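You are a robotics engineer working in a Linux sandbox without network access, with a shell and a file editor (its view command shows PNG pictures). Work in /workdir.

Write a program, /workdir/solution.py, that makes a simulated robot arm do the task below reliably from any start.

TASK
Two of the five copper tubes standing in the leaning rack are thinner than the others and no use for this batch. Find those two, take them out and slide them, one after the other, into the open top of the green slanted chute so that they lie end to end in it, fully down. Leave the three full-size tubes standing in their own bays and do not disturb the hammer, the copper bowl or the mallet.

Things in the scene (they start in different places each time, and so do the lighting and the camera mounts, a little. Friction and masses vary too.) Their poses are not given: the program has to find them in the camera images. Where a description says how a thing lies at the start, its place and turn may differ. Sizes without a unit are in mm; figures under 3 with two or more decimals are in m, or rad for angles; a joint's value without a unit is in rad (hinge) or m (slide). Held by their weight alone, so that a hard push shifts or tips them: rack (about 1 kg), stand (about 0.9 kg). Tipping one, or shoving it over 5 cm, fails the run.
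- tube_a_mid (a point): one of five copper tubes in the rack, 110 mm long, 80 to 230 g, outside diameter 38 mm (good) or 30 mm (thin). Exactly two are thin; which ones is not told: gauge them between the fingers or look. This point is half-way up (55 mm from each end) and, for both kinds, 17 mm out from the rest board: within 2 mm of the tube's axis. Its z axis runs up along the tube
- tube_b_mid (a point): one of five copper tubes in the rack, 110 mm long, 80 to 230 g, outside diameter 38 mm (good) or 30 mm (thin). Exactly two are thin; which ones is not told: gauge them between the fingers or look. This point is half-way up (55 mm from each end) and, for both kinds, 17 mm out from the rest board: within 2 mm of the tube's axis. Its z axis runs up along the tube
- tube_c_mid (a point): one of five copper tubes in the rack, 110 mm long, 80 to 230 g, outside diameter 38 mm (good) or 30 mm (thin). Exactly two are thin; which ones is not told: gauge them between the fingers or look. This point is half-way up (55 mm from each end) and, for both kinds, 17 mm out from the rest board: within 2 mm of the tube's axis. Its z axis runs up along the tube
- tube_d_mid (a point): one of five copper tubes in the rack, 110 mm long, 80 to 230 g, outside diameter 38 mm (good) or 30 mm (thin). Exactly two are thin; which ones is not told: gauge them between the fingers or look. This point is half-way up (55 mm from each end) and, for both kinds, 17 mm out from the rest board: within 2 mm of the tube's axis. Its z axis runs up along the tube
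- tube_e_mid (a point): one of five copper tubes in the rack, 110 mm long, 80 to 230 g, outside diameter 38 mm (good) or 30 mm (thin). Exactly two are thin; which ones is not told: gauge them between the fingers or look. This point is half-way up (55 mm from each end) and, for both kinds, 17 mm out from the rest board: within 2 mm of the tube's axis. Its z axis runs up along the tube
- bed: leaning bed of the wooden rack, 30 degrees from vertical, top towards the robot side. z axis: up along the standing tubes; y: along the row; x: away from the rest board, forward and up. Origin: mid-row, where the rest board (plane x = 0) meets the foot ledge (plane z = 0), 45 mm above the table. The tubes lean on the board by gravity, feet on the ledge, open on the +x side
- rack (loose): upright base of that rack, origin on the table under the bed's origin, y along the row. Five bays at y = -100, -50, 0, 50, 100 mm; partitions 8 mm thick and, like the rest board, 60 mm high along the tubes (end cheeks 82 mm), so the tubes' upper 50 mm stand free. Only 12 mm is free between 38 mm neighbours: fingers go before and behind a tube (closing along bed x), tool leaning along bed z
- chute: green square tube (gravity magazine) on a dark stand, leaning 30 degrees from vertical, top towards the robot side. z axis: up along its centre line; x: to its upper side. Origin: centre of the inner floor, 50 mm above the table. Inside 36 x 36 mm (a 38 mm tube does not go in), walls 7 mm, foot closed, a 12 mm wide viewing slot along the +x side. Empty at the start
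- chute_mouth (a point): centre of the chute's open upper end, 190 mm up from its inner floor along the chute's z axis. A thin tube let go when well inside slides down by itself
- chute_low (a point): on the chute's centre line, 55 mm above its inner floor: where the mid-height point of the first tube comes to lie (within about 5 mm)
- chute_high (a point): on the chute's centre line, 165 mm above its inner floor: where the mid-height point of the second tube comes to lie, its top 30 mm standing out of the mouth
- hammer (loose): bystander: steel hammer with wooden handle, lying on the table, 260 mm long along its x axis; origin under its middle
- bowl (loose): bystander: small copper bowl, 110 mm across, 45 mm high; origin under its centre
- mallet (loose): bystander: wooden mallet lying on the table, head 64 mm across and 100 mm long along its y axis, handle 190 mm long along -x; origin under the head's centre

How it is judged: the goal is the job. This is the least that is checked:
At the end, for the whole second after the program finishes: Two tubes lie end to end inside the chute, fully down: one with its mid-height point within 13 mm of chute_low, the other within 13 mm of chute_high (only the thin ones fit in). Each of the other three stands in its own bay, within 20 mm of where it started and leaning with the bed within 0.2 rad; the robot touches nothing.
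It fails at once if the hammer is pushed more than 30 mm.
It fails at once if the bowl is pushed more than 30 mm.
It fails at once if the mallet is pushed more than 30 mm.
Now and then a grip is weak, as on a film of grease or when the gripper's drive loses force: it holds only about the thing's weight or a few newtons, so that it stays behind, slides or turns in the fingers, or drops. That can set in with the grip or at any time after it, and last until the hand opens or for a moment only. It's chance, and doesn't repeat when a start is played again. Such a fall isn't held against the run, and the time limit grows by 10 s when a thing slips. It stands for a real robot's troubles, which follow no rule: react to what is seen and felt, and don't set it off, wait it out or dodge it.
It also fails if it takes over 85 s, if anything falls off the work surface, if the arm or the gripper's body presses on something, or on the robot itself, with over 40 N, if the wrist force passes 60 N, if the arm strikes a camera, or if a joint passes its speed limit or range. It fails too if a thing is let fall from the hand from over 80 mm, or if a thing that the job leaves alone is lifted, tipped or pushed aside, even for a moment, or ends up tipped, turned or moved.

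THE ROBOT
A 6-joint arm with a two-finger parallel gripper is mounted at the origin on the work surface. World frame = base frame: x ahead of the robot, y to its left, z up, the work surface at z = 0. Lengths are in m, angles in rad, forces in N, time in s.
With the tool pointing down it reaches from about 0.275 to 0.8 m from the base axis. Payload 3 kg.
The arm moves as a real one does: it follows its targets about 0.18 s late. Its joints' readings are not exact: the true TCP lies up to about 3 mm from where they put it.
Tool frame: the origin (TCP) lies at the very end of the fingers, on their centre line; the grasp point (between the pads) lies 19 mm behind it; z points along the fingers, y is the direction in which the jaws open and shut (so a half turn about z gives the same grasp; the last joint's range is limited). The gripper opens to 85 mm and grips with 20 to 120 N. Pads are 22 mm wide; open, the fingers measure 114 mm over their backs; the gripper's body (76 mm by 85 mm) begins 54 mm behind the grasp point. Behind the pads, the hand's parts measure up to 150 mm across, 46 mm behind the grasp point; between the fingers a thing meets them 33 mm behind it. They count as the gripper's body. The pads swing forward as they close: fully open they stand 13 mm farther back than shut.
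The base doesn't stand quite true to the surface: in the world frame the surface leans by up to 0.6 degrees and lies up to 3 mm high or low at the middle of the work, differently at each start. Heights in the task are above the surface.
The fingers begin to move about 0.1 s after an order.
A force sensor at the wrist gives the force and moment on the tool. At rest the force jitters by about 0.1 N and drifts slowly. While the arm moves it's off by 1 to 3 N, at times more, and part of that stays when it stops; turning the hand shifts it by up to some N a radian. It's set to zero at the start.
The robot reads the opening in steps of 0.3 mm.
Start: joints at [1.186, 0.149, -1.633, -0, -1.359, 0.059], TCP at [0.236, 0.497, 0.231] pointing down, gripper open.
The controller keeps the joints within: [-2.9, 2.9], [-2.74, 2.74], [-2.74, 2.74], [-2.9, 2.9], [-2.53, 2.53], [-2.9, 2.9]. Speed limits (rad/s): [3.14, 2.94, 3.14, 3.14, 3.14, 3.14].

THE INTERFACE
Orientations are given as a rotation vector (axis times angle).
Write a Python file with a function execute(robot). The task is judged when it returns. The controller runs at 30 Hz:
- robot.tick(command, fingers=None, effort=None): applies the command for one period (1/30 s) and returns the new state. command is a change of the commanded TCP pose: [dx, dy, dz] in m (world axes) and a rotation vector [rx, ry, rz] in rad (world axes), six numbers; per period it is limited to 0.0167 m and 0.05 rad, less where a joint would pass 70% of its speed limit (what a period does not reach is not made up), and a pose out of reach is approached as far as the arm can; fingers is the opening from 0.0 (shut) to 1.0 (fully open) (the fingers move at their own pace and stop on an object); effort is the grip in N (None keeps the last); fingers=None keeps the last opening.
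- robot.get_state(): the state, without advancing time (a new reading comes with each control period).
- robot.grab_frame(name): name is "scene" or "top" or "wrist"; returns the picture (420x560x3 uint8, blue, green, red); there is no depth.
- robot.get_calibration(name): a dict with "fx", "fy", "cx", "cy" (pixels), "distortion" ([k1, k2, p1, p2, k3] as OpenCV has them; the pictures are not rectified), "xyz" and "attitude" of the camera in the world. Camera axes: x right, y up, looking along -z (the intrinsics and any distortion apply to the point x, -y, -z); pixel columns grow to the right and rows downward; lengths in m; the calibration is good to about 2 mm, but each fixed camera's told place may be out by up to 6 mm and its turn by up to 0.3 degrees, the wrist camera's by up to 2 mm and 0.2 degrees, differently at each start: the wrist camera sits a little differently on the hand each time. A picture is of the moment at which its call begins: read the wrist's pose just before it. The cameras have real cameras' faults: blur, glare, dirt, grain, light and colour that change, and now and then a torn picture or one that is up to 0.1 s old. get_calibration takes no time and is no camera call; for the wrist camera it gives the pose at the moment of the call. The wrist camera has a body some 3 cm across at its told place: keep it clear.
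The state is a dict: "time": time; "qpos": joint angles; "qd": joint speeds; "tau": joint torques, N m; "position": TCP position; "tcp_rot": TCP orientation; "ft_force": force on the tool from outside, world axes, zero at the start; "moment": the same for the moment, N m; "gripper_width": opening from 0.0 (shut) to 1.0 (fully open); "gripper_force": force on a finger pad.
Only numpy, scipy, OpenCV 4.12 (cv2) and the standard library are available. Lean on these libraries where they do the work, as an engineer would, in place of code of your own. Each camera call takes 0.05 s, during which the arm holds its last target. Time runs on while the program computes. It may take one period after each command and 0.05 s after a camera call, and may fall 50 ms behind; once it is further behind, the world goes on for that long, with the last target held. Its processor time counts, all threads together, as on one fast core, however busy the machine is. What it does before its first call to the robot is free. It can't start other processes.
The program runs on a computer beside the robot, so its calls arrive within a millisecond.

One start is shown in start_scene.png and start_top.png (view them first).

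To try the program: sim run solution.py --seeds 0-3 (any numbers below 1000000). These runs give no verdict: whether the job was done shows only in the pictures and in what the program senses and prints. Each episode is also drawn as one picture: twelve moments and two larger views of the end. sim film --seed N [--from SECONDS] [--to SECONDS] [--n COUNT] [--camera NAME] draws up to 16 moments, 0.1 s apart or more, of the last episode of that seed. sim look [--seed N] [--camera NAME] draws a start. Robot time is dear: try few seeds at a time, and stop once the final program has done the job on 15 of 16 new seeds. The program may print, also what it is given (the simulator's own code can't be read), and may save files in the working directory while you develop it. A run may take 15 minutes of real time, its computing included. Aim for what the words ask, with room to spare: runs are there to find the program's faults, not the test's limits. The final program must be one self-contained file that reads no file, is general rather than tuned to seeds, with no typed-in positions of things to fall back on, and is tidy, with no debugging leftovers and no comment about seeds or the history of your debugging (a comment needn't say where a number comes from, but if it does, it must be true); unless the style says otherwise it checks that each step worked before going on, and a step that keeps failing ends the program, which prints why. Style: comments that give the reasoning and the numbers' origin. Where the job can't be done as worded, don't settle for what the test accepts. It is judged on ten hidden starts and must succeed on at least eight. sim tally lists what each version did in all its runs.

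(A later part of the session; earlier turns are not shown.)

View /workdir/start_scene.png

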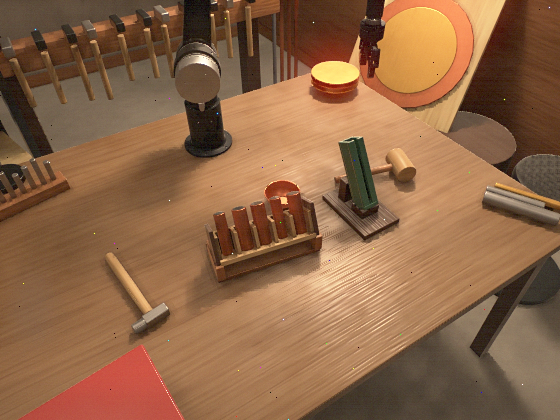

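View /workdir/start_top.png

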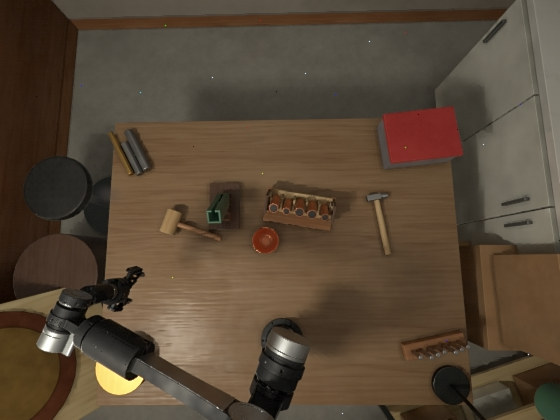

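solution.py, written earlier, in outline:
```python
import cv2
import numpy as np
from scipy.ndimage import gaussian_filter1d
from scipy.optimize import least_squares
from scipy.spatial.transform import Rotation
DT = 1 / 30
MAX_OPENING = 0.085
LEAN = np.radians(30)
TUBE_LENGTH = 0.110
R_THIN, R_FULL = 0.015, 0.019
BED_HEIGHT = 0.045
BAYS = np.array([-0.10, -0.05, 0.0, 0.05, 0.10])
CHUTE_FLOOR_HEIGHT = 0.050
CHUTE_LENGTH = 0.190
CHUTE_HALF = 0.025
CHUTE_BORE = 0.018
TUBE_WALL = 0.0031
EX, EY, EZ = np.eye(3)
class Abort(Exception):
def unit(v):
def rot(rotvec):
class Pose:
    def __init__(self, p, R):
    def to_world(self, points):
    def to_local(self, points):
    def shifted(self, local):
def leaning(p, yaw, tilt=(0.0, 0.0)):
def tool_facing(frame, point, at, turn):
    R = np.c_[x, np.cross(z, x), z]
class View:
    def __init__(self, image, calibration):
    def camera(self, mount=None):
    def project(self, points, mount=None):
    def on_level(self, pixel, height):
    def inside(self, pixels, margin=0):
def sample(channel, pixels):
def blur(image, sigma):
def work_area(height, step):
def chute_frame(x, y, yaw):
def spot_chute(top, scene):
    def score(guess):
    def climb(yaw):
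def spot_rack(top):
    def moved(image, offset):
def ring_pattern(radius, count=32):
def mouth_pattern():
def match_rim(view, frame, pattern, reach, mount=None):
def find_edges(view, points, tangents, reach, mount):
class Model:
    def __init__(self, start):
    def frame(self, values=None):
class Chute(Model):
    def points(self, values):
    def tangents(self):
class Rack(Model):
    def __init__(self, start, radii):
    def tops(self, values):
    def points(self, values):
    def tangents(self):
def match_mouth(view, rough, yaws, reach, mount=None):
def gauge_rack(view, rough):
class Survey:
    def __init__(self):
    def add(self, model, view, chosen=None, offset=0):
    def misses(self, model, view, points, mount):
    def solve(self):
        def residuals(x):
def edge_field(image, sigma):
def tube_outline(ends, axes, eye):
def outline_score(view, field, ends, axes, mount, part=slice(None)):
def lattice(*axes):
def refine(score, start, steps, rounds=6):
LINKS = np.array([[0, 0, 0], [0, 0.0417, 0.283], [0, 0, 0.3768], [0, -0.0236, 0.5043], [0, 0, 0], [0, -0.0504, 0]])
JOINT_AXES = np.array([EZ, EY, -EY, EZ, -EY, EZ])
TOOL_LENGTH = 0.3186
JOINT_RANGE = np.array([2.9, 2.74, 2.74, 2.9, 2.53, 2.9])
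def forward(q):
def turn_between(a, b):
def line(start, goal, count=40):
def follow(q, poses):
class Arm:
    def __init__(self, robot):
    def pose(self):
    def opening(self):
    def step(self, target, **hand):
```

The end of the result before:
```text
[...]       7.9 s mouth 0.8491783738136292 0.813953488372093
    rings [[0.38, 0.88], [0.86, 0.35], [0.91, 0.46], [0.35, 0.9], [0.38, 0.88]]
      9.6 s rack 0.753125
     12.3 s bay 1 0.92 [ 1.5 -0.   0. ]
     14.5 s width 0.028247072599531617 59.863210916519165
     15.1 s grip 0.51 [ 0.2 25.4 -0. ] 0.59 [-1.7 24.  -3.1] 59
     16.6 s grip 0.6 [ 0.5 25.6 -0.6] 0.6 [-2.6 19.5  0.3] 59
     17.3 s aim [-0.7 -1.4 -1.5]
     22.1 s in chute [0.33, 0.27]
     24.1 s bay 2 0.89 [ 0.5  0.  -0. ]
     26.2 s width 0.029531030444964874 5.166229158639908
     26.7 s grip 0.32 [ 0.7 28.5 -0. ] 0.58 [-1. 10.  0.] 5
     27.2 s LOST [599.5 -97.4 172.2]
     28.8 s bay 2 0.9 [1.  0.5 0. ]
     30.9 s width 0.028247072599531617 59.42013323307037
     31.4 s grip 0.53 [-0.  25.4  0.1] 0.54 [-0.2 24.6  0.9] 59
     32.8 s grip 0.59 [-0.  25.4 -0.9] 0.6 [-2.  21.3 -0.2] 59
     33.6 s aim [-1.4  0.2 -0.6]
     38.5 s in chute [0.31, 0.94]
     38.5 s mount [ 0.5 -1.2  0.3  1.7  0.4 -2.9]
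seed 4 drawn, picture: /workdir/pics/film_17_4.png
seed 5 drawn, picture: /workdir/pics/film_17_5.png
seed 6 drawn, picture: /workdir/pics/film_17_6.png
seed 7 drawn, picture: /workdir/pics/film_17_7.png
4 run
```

```bash
cd /workdir; python3 - <<'E'
import pickle,cv2,numpy as np
ims=[]
def g(im):return (255*(im/255)**.5).astype(np.uint8)
for k,idx in((9663,[5,6,8,10]),(27912,[5,8,9,10]),(38880,[4,8,10,12])):
    fr,log=pickle.load(open(f'data/r_{k}.pkl','rb'))
    ims.append(np.hstack([g(fr[3*i+1][1]) for i in idx]))
cv2.imwrite('m.png',cv2.resize(np.vstack(ims),None,fx=.85,fy=.85))
E
```

View /workdir/m.png

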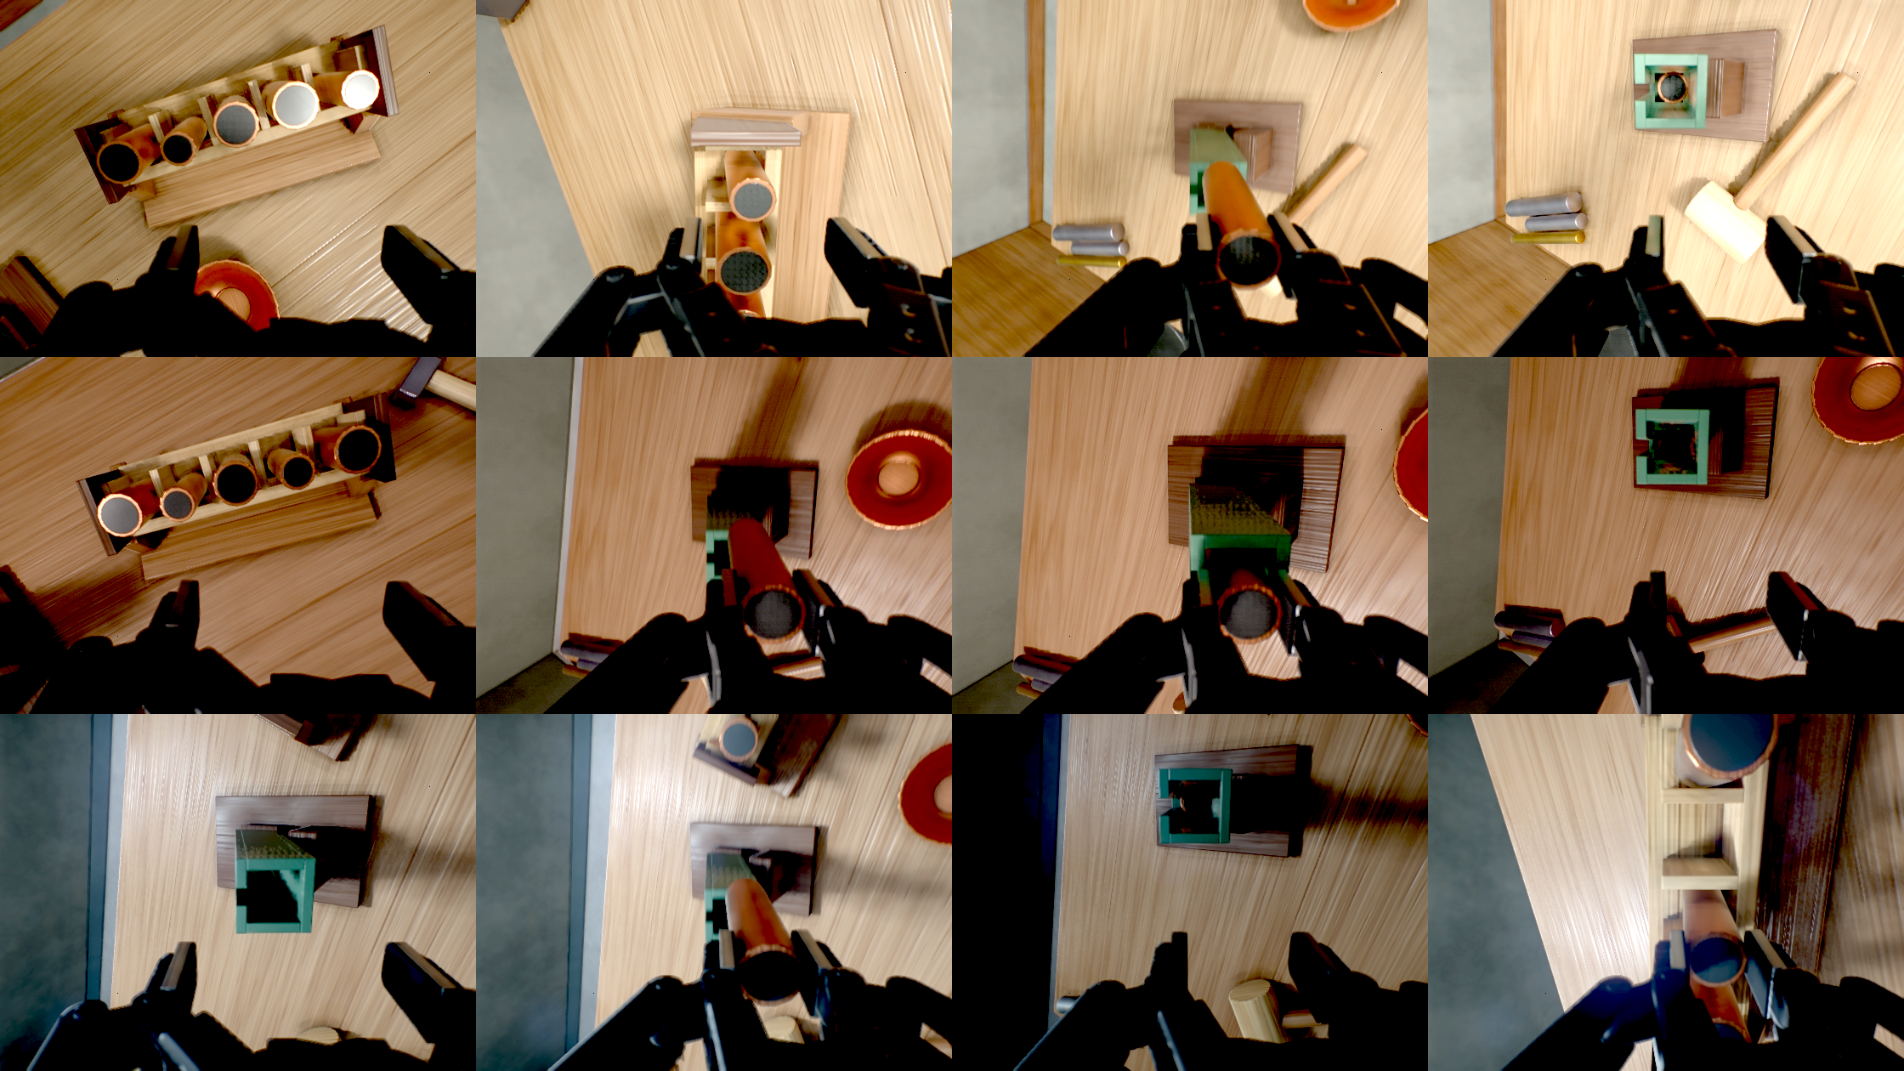

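```bash
cd /workdir; cat > t8.py <<'E'
from solution import *
import pickle,io,contextlib
ims=[]
def rect(v,p,yaw,h):
    span=np.arange(200,-200,-1)*1e-3
    g=np.stack(np.meshgrid(span,span,[0],indexing='ij'),-1)[:,:,0]
    im=(255*(sample(v.image,v.project(Pose([p[0],p[1],h],rot(yaw*EZ)).to_world(g)))/255)**.6).astype(np.uint8)
    for k in range(0,400,50):im[k,::3]=(255,0,0);im[::3,k]=(255,0,0)
    return im
for k in (93995,9663,86193):
    fr,log=pickle.load(open(f'data/r_{k}.pkl','rb'))
    V=[View(fr[i+1][1],fr[i+1][2]) for i in range(0,len(fr),3)]
    c=spot_chute(V[0],V[1]);sc,f=match_mouth(V[2],c,np.radians(np.arange(-16,19,2)),0.025)
    r=gauge_rack(V[5],spot_rack(V[0])).frame()
    y=lambda f:np.arctan2(f.R[1,0],f.R[0,0])
    o=r.to_world([0,0,-.11]);fo=f.to_world([0,0,-.19])
    ims.append(np.hstack([rect(V[5],o,y(r),.012),rect(V[0],o,y(r),.03),rect(V[3],fo,y(f),.012),rect(V[0],fo,y(f),.012)]))
cv2.imwrite('m.png',np.vstack(ims))
E
python3 t8.py
```

View /workdir/m.png

```text
rings [[0.42, 0.92], [0.9, 0.37], [0.91, 0.49], [0.46, 0.94], [0.46, 0.95]]
rings [[0.67, 0.36], [0.55, 0.95], [0.51, 0.94], [0.92, 0.38], [0.4, 0.92]]
rings [[0.47, 0.51], [0.3, 0.33], [0.38, 0.24], [0.4, 0.26], [0.41, 0.86]]
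```

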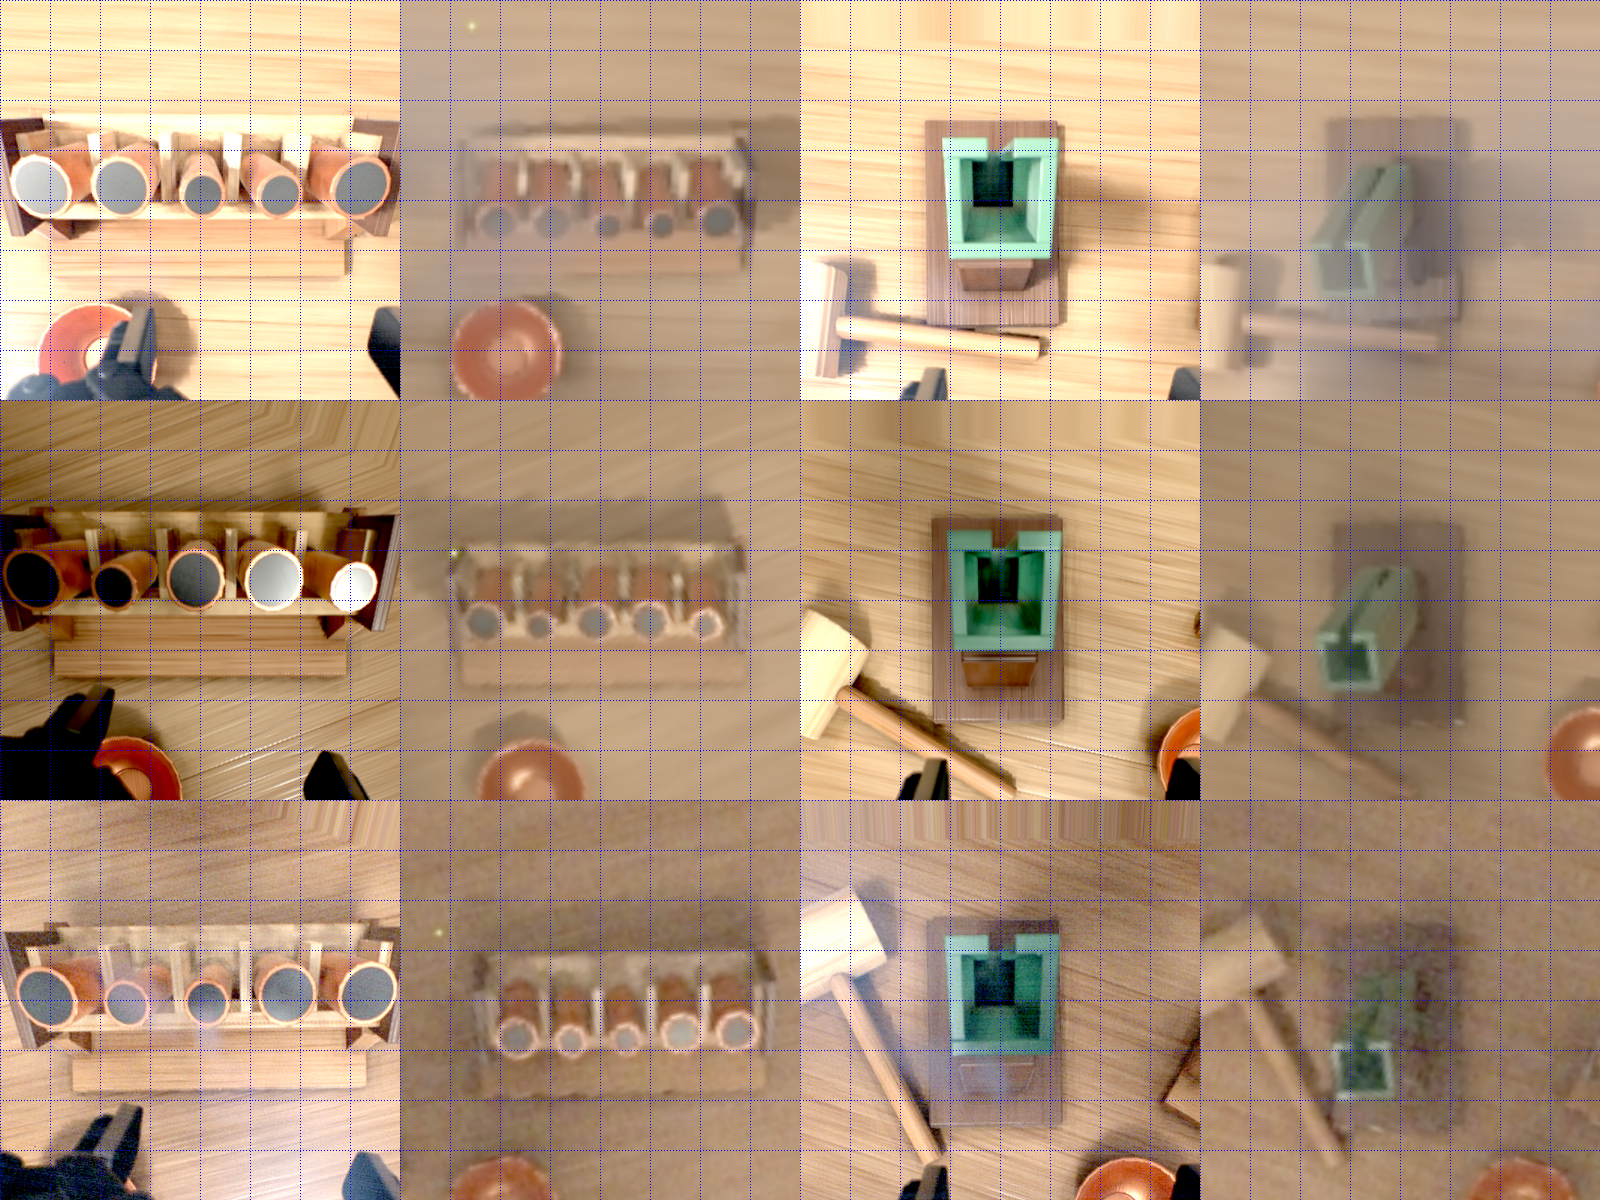

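```bash
cd /workdir; cat > t9.py <<'E'
from solution import *
import pickle,io,contextlib,glob
np.set_printoptions(precision=1,suppress=True,linewidth=160)
y=lambda f:np.degrees(np.arctan2(f.R[1,0],f.R[0,0]))
for k in sorted(glob.glob('data/r_*')):
    fr,log=pickle.load(open(k,'rb'))
    V=[View(np.median([f[1] for f in fr[i:i+3]],0),fr[i+1][2]) for i in range(0,18,3)]
    r0=spot_rack(V[0])
    with contextlib.redirect_stdout(io.StringIO()): r=gauge_rack(V[5],r0).frame()
    c=spot_chute(V[0],V[1]);sc,f=match_mouth(V[2],c,np.radians(np.arange(-16,19,2)),0.025)
    print(k,'rack',r.to_local(r0.p)*1e3,round(y(r0)-y(r),1),[(r.to_local(q.p)[:2]*1e3,round(y(q)-y(r))) for q in [spot_rack(View(f[1],f[2])) for f in fr[:3]]],'chute',f.to_local(c.p)*1e3,round(y(c)-y(f)))
E
python3 t9.py | sed 's/array//g'
```

```text
data/r_15234.pkl rack [-5.8  4.4  0.1] 2.7 [(([-5.8,  4.4]), 3), (([-5.8,  4.4]), 3), (([-5.8,  4.4]), 3)] chute [ 0.   0.5 -0. ] -6
data/r_27912.pkl rack [-4.6 -0.8 -0. ] 1.9 [(([-4.6, -0.8]), 2), (([-4.6, -0.8]), 2), (([-4.6, -0.8]), 2)] chute [-3.  -0.5  0. ] -4
data/r_32339.pkl rack [-1.5 -2.6 -0.1] 2.6 [(([ 0.6, -4.6]), 1), (([ 0.6, -4.6]), 1), (([ 0.7, -2.6]), 3)] chute [ 3.  -2.5 -0. ] -2
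data/r_38880.pkl rack [-0.5 -2.  -0. ] 1.6 [(([-0.5, -2. ]), 2), (([-0.5, -2. ]), 2), (([-0.5, -2. ]), 2)] chute [-1.   4.5  0. ] 0
data/r_86193.pkl rack [-1.1 -3.6 -0.1] 3.2 [(([21.3, 28.7]), 1), (([21.3, 28.7]), 1), (([23.4, 29.3]), 1)] chute [-4.5  2.5 -0. ] 0
data/r_93995.pkl rack [2.5 1.3 0. ] 0.3 [(([2.5, 1.3]), 0), (([2.5, 1.3]), 0), (([2.5, 1.3]), 0)] chute [ 0.   1.5 -0. ] 2
data/r_9663.pkl rack [-5.5 -0.8  0. ] -1.0 [(([-5.5, -0.8]), -1), (([-5.5, -0.8]), -1), (([-5.5, -0.8]), -1)] chute [-7.5  0.5 -0. ] 0
data/r_97601.pkl rack [ 5.2 -0.9  0. ] -0.9 [(([ 5.2, -1.4]), 1), (([ 5.2, -1.4]), 1), (([ 5.2, -0.9]), -1)] chute [1. 4. 0.] 0
```

```bash
cd /workdir; cat > t10.py <<'E'
from solution import *
import pickle,io,contextlib,glob,time
np.set_printoptions(precision=1,suppress=True,linewidth=160)
def warmth(view):
    b,g,r=cv2.split(view.image);return np.log(r+10)-np.log((g+b)/2+10)
def spot(top):
    step=0.0025
    grid=work_area(0.149,step)
    ends=blur(sample(warmth(top),top.project(grid)),2)
    bodies=blur(sample(warmth(top),top.project(work_area(0.127,step))),2)
    spots=cv2.morphologyEx(ends,cv2.MORPH_BLACKHAT,cv2.getStructuringElement(cv2.MORPH_ELLIPSE,(19,19)))
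    spots=cv2.dilate(spots,np.ones((3,3)))
    def moved(image, offset):
        shift = np.float32([[1, 0, -offset[1] / step], [0, 1, -offset[0] / step]])
        return cv2.warpAffine(image, shift, image.shape[::-1],borderMode=cv2.BORDER_REPLICATE)
    S=[]
    for yaw in np.radians(np.arange(-60,61,3)):
        along=np.array([-np.sin(yaw),np.cos(yaw)]);ahead=np.array([np.cos(yaw),np.sin(yaw)])
        m=spots+moved(bodies,.032*ahead)
        five=np.array([moved(m,y*along) for y in BAYS])
        between=sum(moved(m,(y+.025)*along) for y in BAYS[:-1])/4
        S.append((five.min(0)+five.mean(0))/2-between)
    S=np.array(S);a,i,j=np.unravel_index(S.argmax(),S.shape);M=S.max(0);b=M.max();M[i-6:i+7,j-6:j+7]=0
    k=np.unravel_index(M.argmax(),M.shape)
    return grid[i,j,:2]*1e3,a*3-60,round(b,2),round(M.max(),2),(grid[k]-grid[i,j])[:2]*1e3
def rectangle(x0,x1,half):
    P=[];N=[]
    for s in (-1,1):
        for x in np.arange(x0+.005,x1,.008):P.append([x,s*half]);N.append([0,1])
    for x in (x0,x1):
        for y in np.arange(-half+.005,half,.008):P.append([x,y]);N.append([1,0])
    return np.array(P),np.array(N,float)
def find(top,pat,h,yaws):
    step=.003;grid=work_area(h,step)
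    gx,gy=np.gradient(blur(sample(top.tones,top.project(grid)),1),axis=(0,1))
    xx,yy,xy=(gx*gx).sum(2),(gy*gy).sum(2),(gx*gy).sum(2)
    F=np.dstack([xx-yy,2*xy])/(xx+yy+.05)[...,None]
    half=int(np.linalg.norm(pat[0],axis=1).max()/step)+2
    R=[]
    for a in yaws:
        Rm=rot(a*EZ)[:2,:2];P=pat[0]@Rm.T;nx,ny=(pat[1]@Rm.T).T
        T=np.zeros((2*half+1,2*half+1,2),np.float32);i,j=(np.round(P/step).astype(int)+half).T
        T[i,j]=np.c_[nx*nx-ny*ny,2*nx*ny]/len(P)
        m=sum(cv2.filter2D(F[...,c],-1,T[...,c],borderType=cv2.BORDER_CONSTANT) for c in (0,1))
        _,s,_,(j,i)=cv2.minMaxLoc(m);R.append((s,np.c_[P,0*nx]+grid[i,j]))
    return max(R,key=lambda r:r[0])
a=np.linspace(0,2*np.pi,40,endpoint=False);n=np.c_[np.cos(a),np.sin(a)]
cat=lambda *ps:tuple(np.concatenate(x) for x in zip(*ps))
ims=[]
for k in sorted(glob.glob('data/r_*')):
    fr,log=pickle.load(open(k,'rb'))
    V=View(np.median([f[1] for f in fr[:3]],0),fr[0][2]);t=time.time()
    print(k,spot(V),spot(View(fr[1][1],fr[1][2])),round((time.time()-t)/2,2))
    im=cv2.resize(V.image.astype(np.uint8),None,fx=2,fy=2);t=time.time()
    for pat,h,yaws in(((n*.055,n),.045,[0]),(cat(rectangle(-.032,.032,.05),rectangle(-.22,-.035,.011)),.03,np.radians(np.arange(0,360,5))),(cat(rectangle(-.13,.1,.012),rectangle(.1,.13,.045)),.015,np.radians(np.arange(0,360,5)))):
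        s,P=find(V,pat,h,yaws);print('   ',round(s,2),round(time.time()-t,2),end='')
        for p in V.project(P)*2+.5:cv2.circle(im,tuple(p.astype(int).tolist()),1,(0,255,0),-1)
    print();ims.append(im[250:600,240:880])
cv2.imwrite('m.png',np.vstack([np.hstack(ims[i:i+2]) for i in range(0,8,2)]))
E
python3 t10.py | sed 's/array//g;s/np.float32//g;s/np.int64//g'
```

View /workdir/m.png

```text
data/r_15234.pkl (([502.5, -27.5]), (6), (0.41), (0.19), ([-32.5,  22.5])) (([502.5, -27.5]), (6), (0.41), (0.19), ([-32.5,  22.5])) 0.68
    0.84 0.11    0.59 4.39    0.68 7.72
data/r_27912.pkl (([ 540. , -222.5]), (-12), (0.31), (0.2), ([-35., -25.])) (([ 542.5, -222.5]), (-15), (0.31), (0.2), ([-37.5, -25. ])) 0.51
    0.8 0.11    0.51 4.43    0.64 8.26
data/r_32339.pkl (([ 575. , -137.5]), (3), (0.34), (0.23), ([ -5. , -47.5])) (([ 575. , -137.5]), (3), (0.34), (0.24), ([ -5. , -47.5])) 0.55
    0.83 0.1    0.66 4.36    0.71 7.98
data/r_38880.pkl (([602.5, -97.5]), (-18), (0.32), (0.25), ([-20.,  35.])) (([602.5, -97.5]), (-18), (0.32), (0.25), ([-20.,  35.])) 0.5
    0.85 0.08    0.65 3.71    0.68 7.08
data/r_86193.pkl (([522.5, -92.5]), (-9), (0.52), (0.26), ([ 27.5, -30. ])) (([522.5, -92.5]), (-12), (0.53), (0.28), ([40., 20.])) 0.42
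    0.66 0.11    0.65 4.65    0.73 8.1
data/r_93995.pkl (([477.5, -80. ]), (3), (0.29), (0.18), ([  5., -50.])) (([477.5, -80. ]), (3), (0.29), (0.18), ([  5., -50.])) 0.51
    0.74 0.1    0.58 3.98    0.71 7.44
data/r_9663.pkl (([552.5, -22.5]), (-21), (0.36), (0.18), ([-17.5,  37.5])) (([552.5, -22.5]), (-21), (0.36), (0.18), ([-17.5,  37.5])) 0.45
    0.82 0.08    0.64 3.73    0.69 7.51
data/r_97601.pkl (([ 502.5, -250. ]), (-18), (0.48), (0.27), ([-40. , -22.5])) (([ 502.5, -252.5]), (-18), (0.47), (0.32), ([-37.5, -20. ])) 0.58
    0.73 0.12    0.59 4.93    0.72 7.91
```

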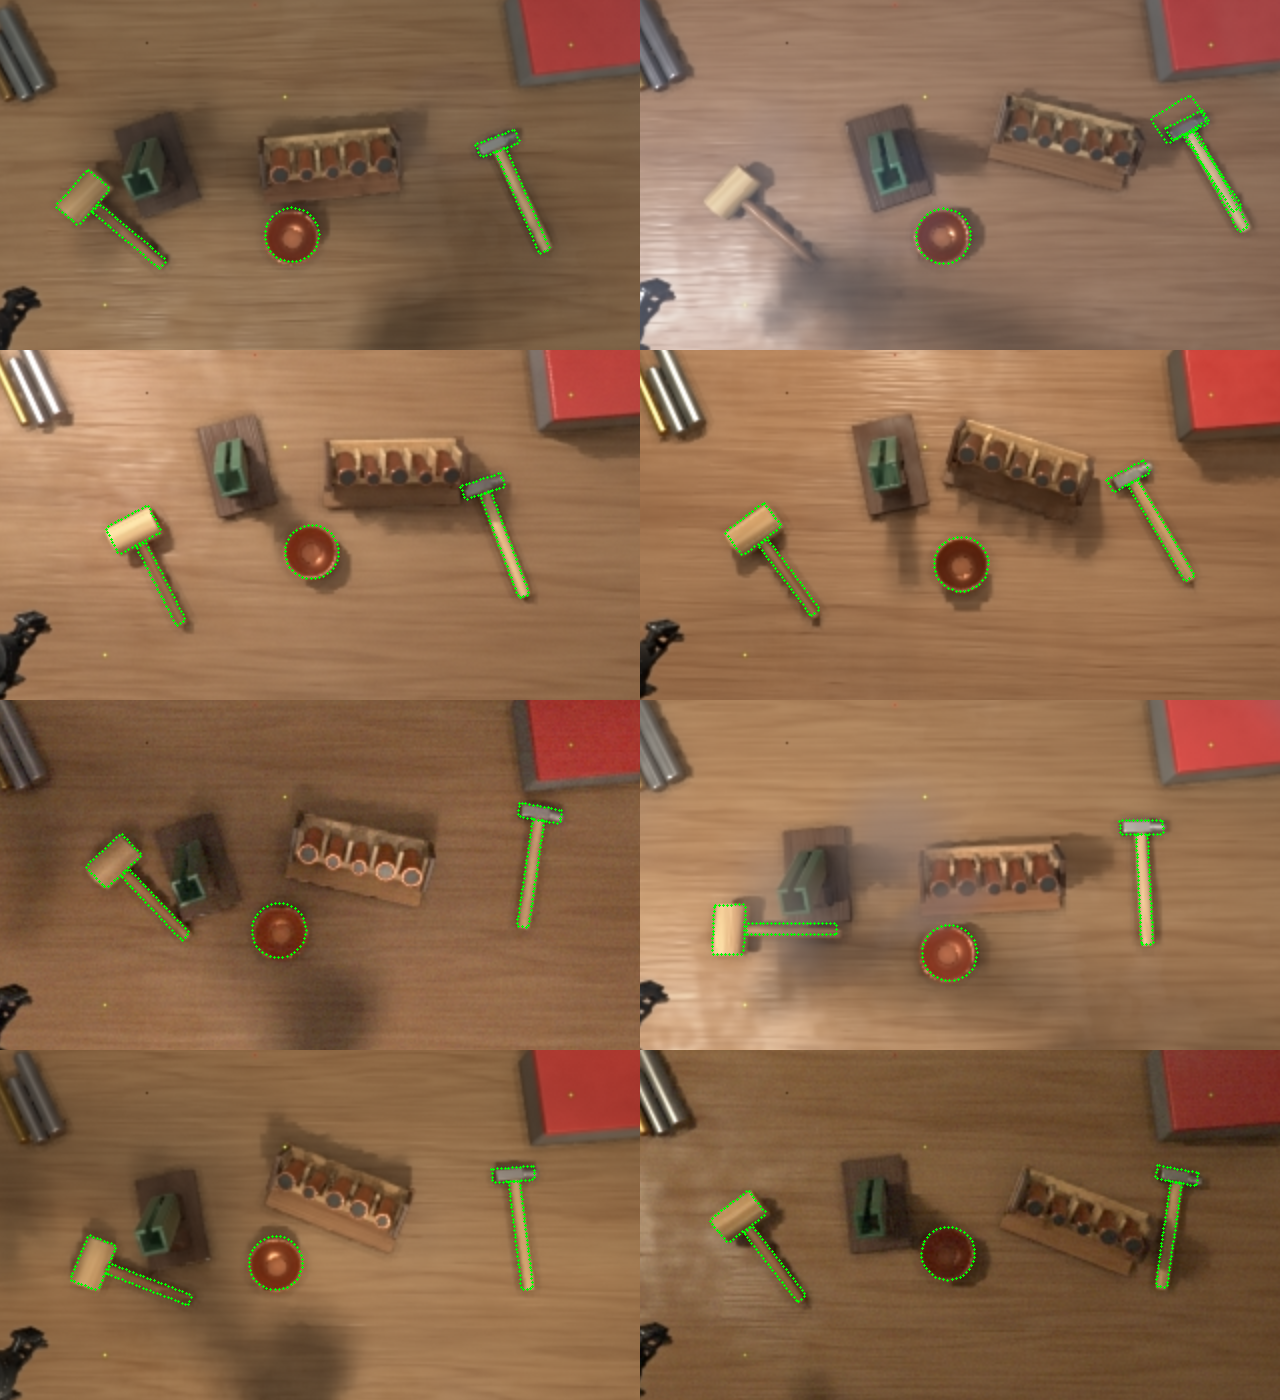

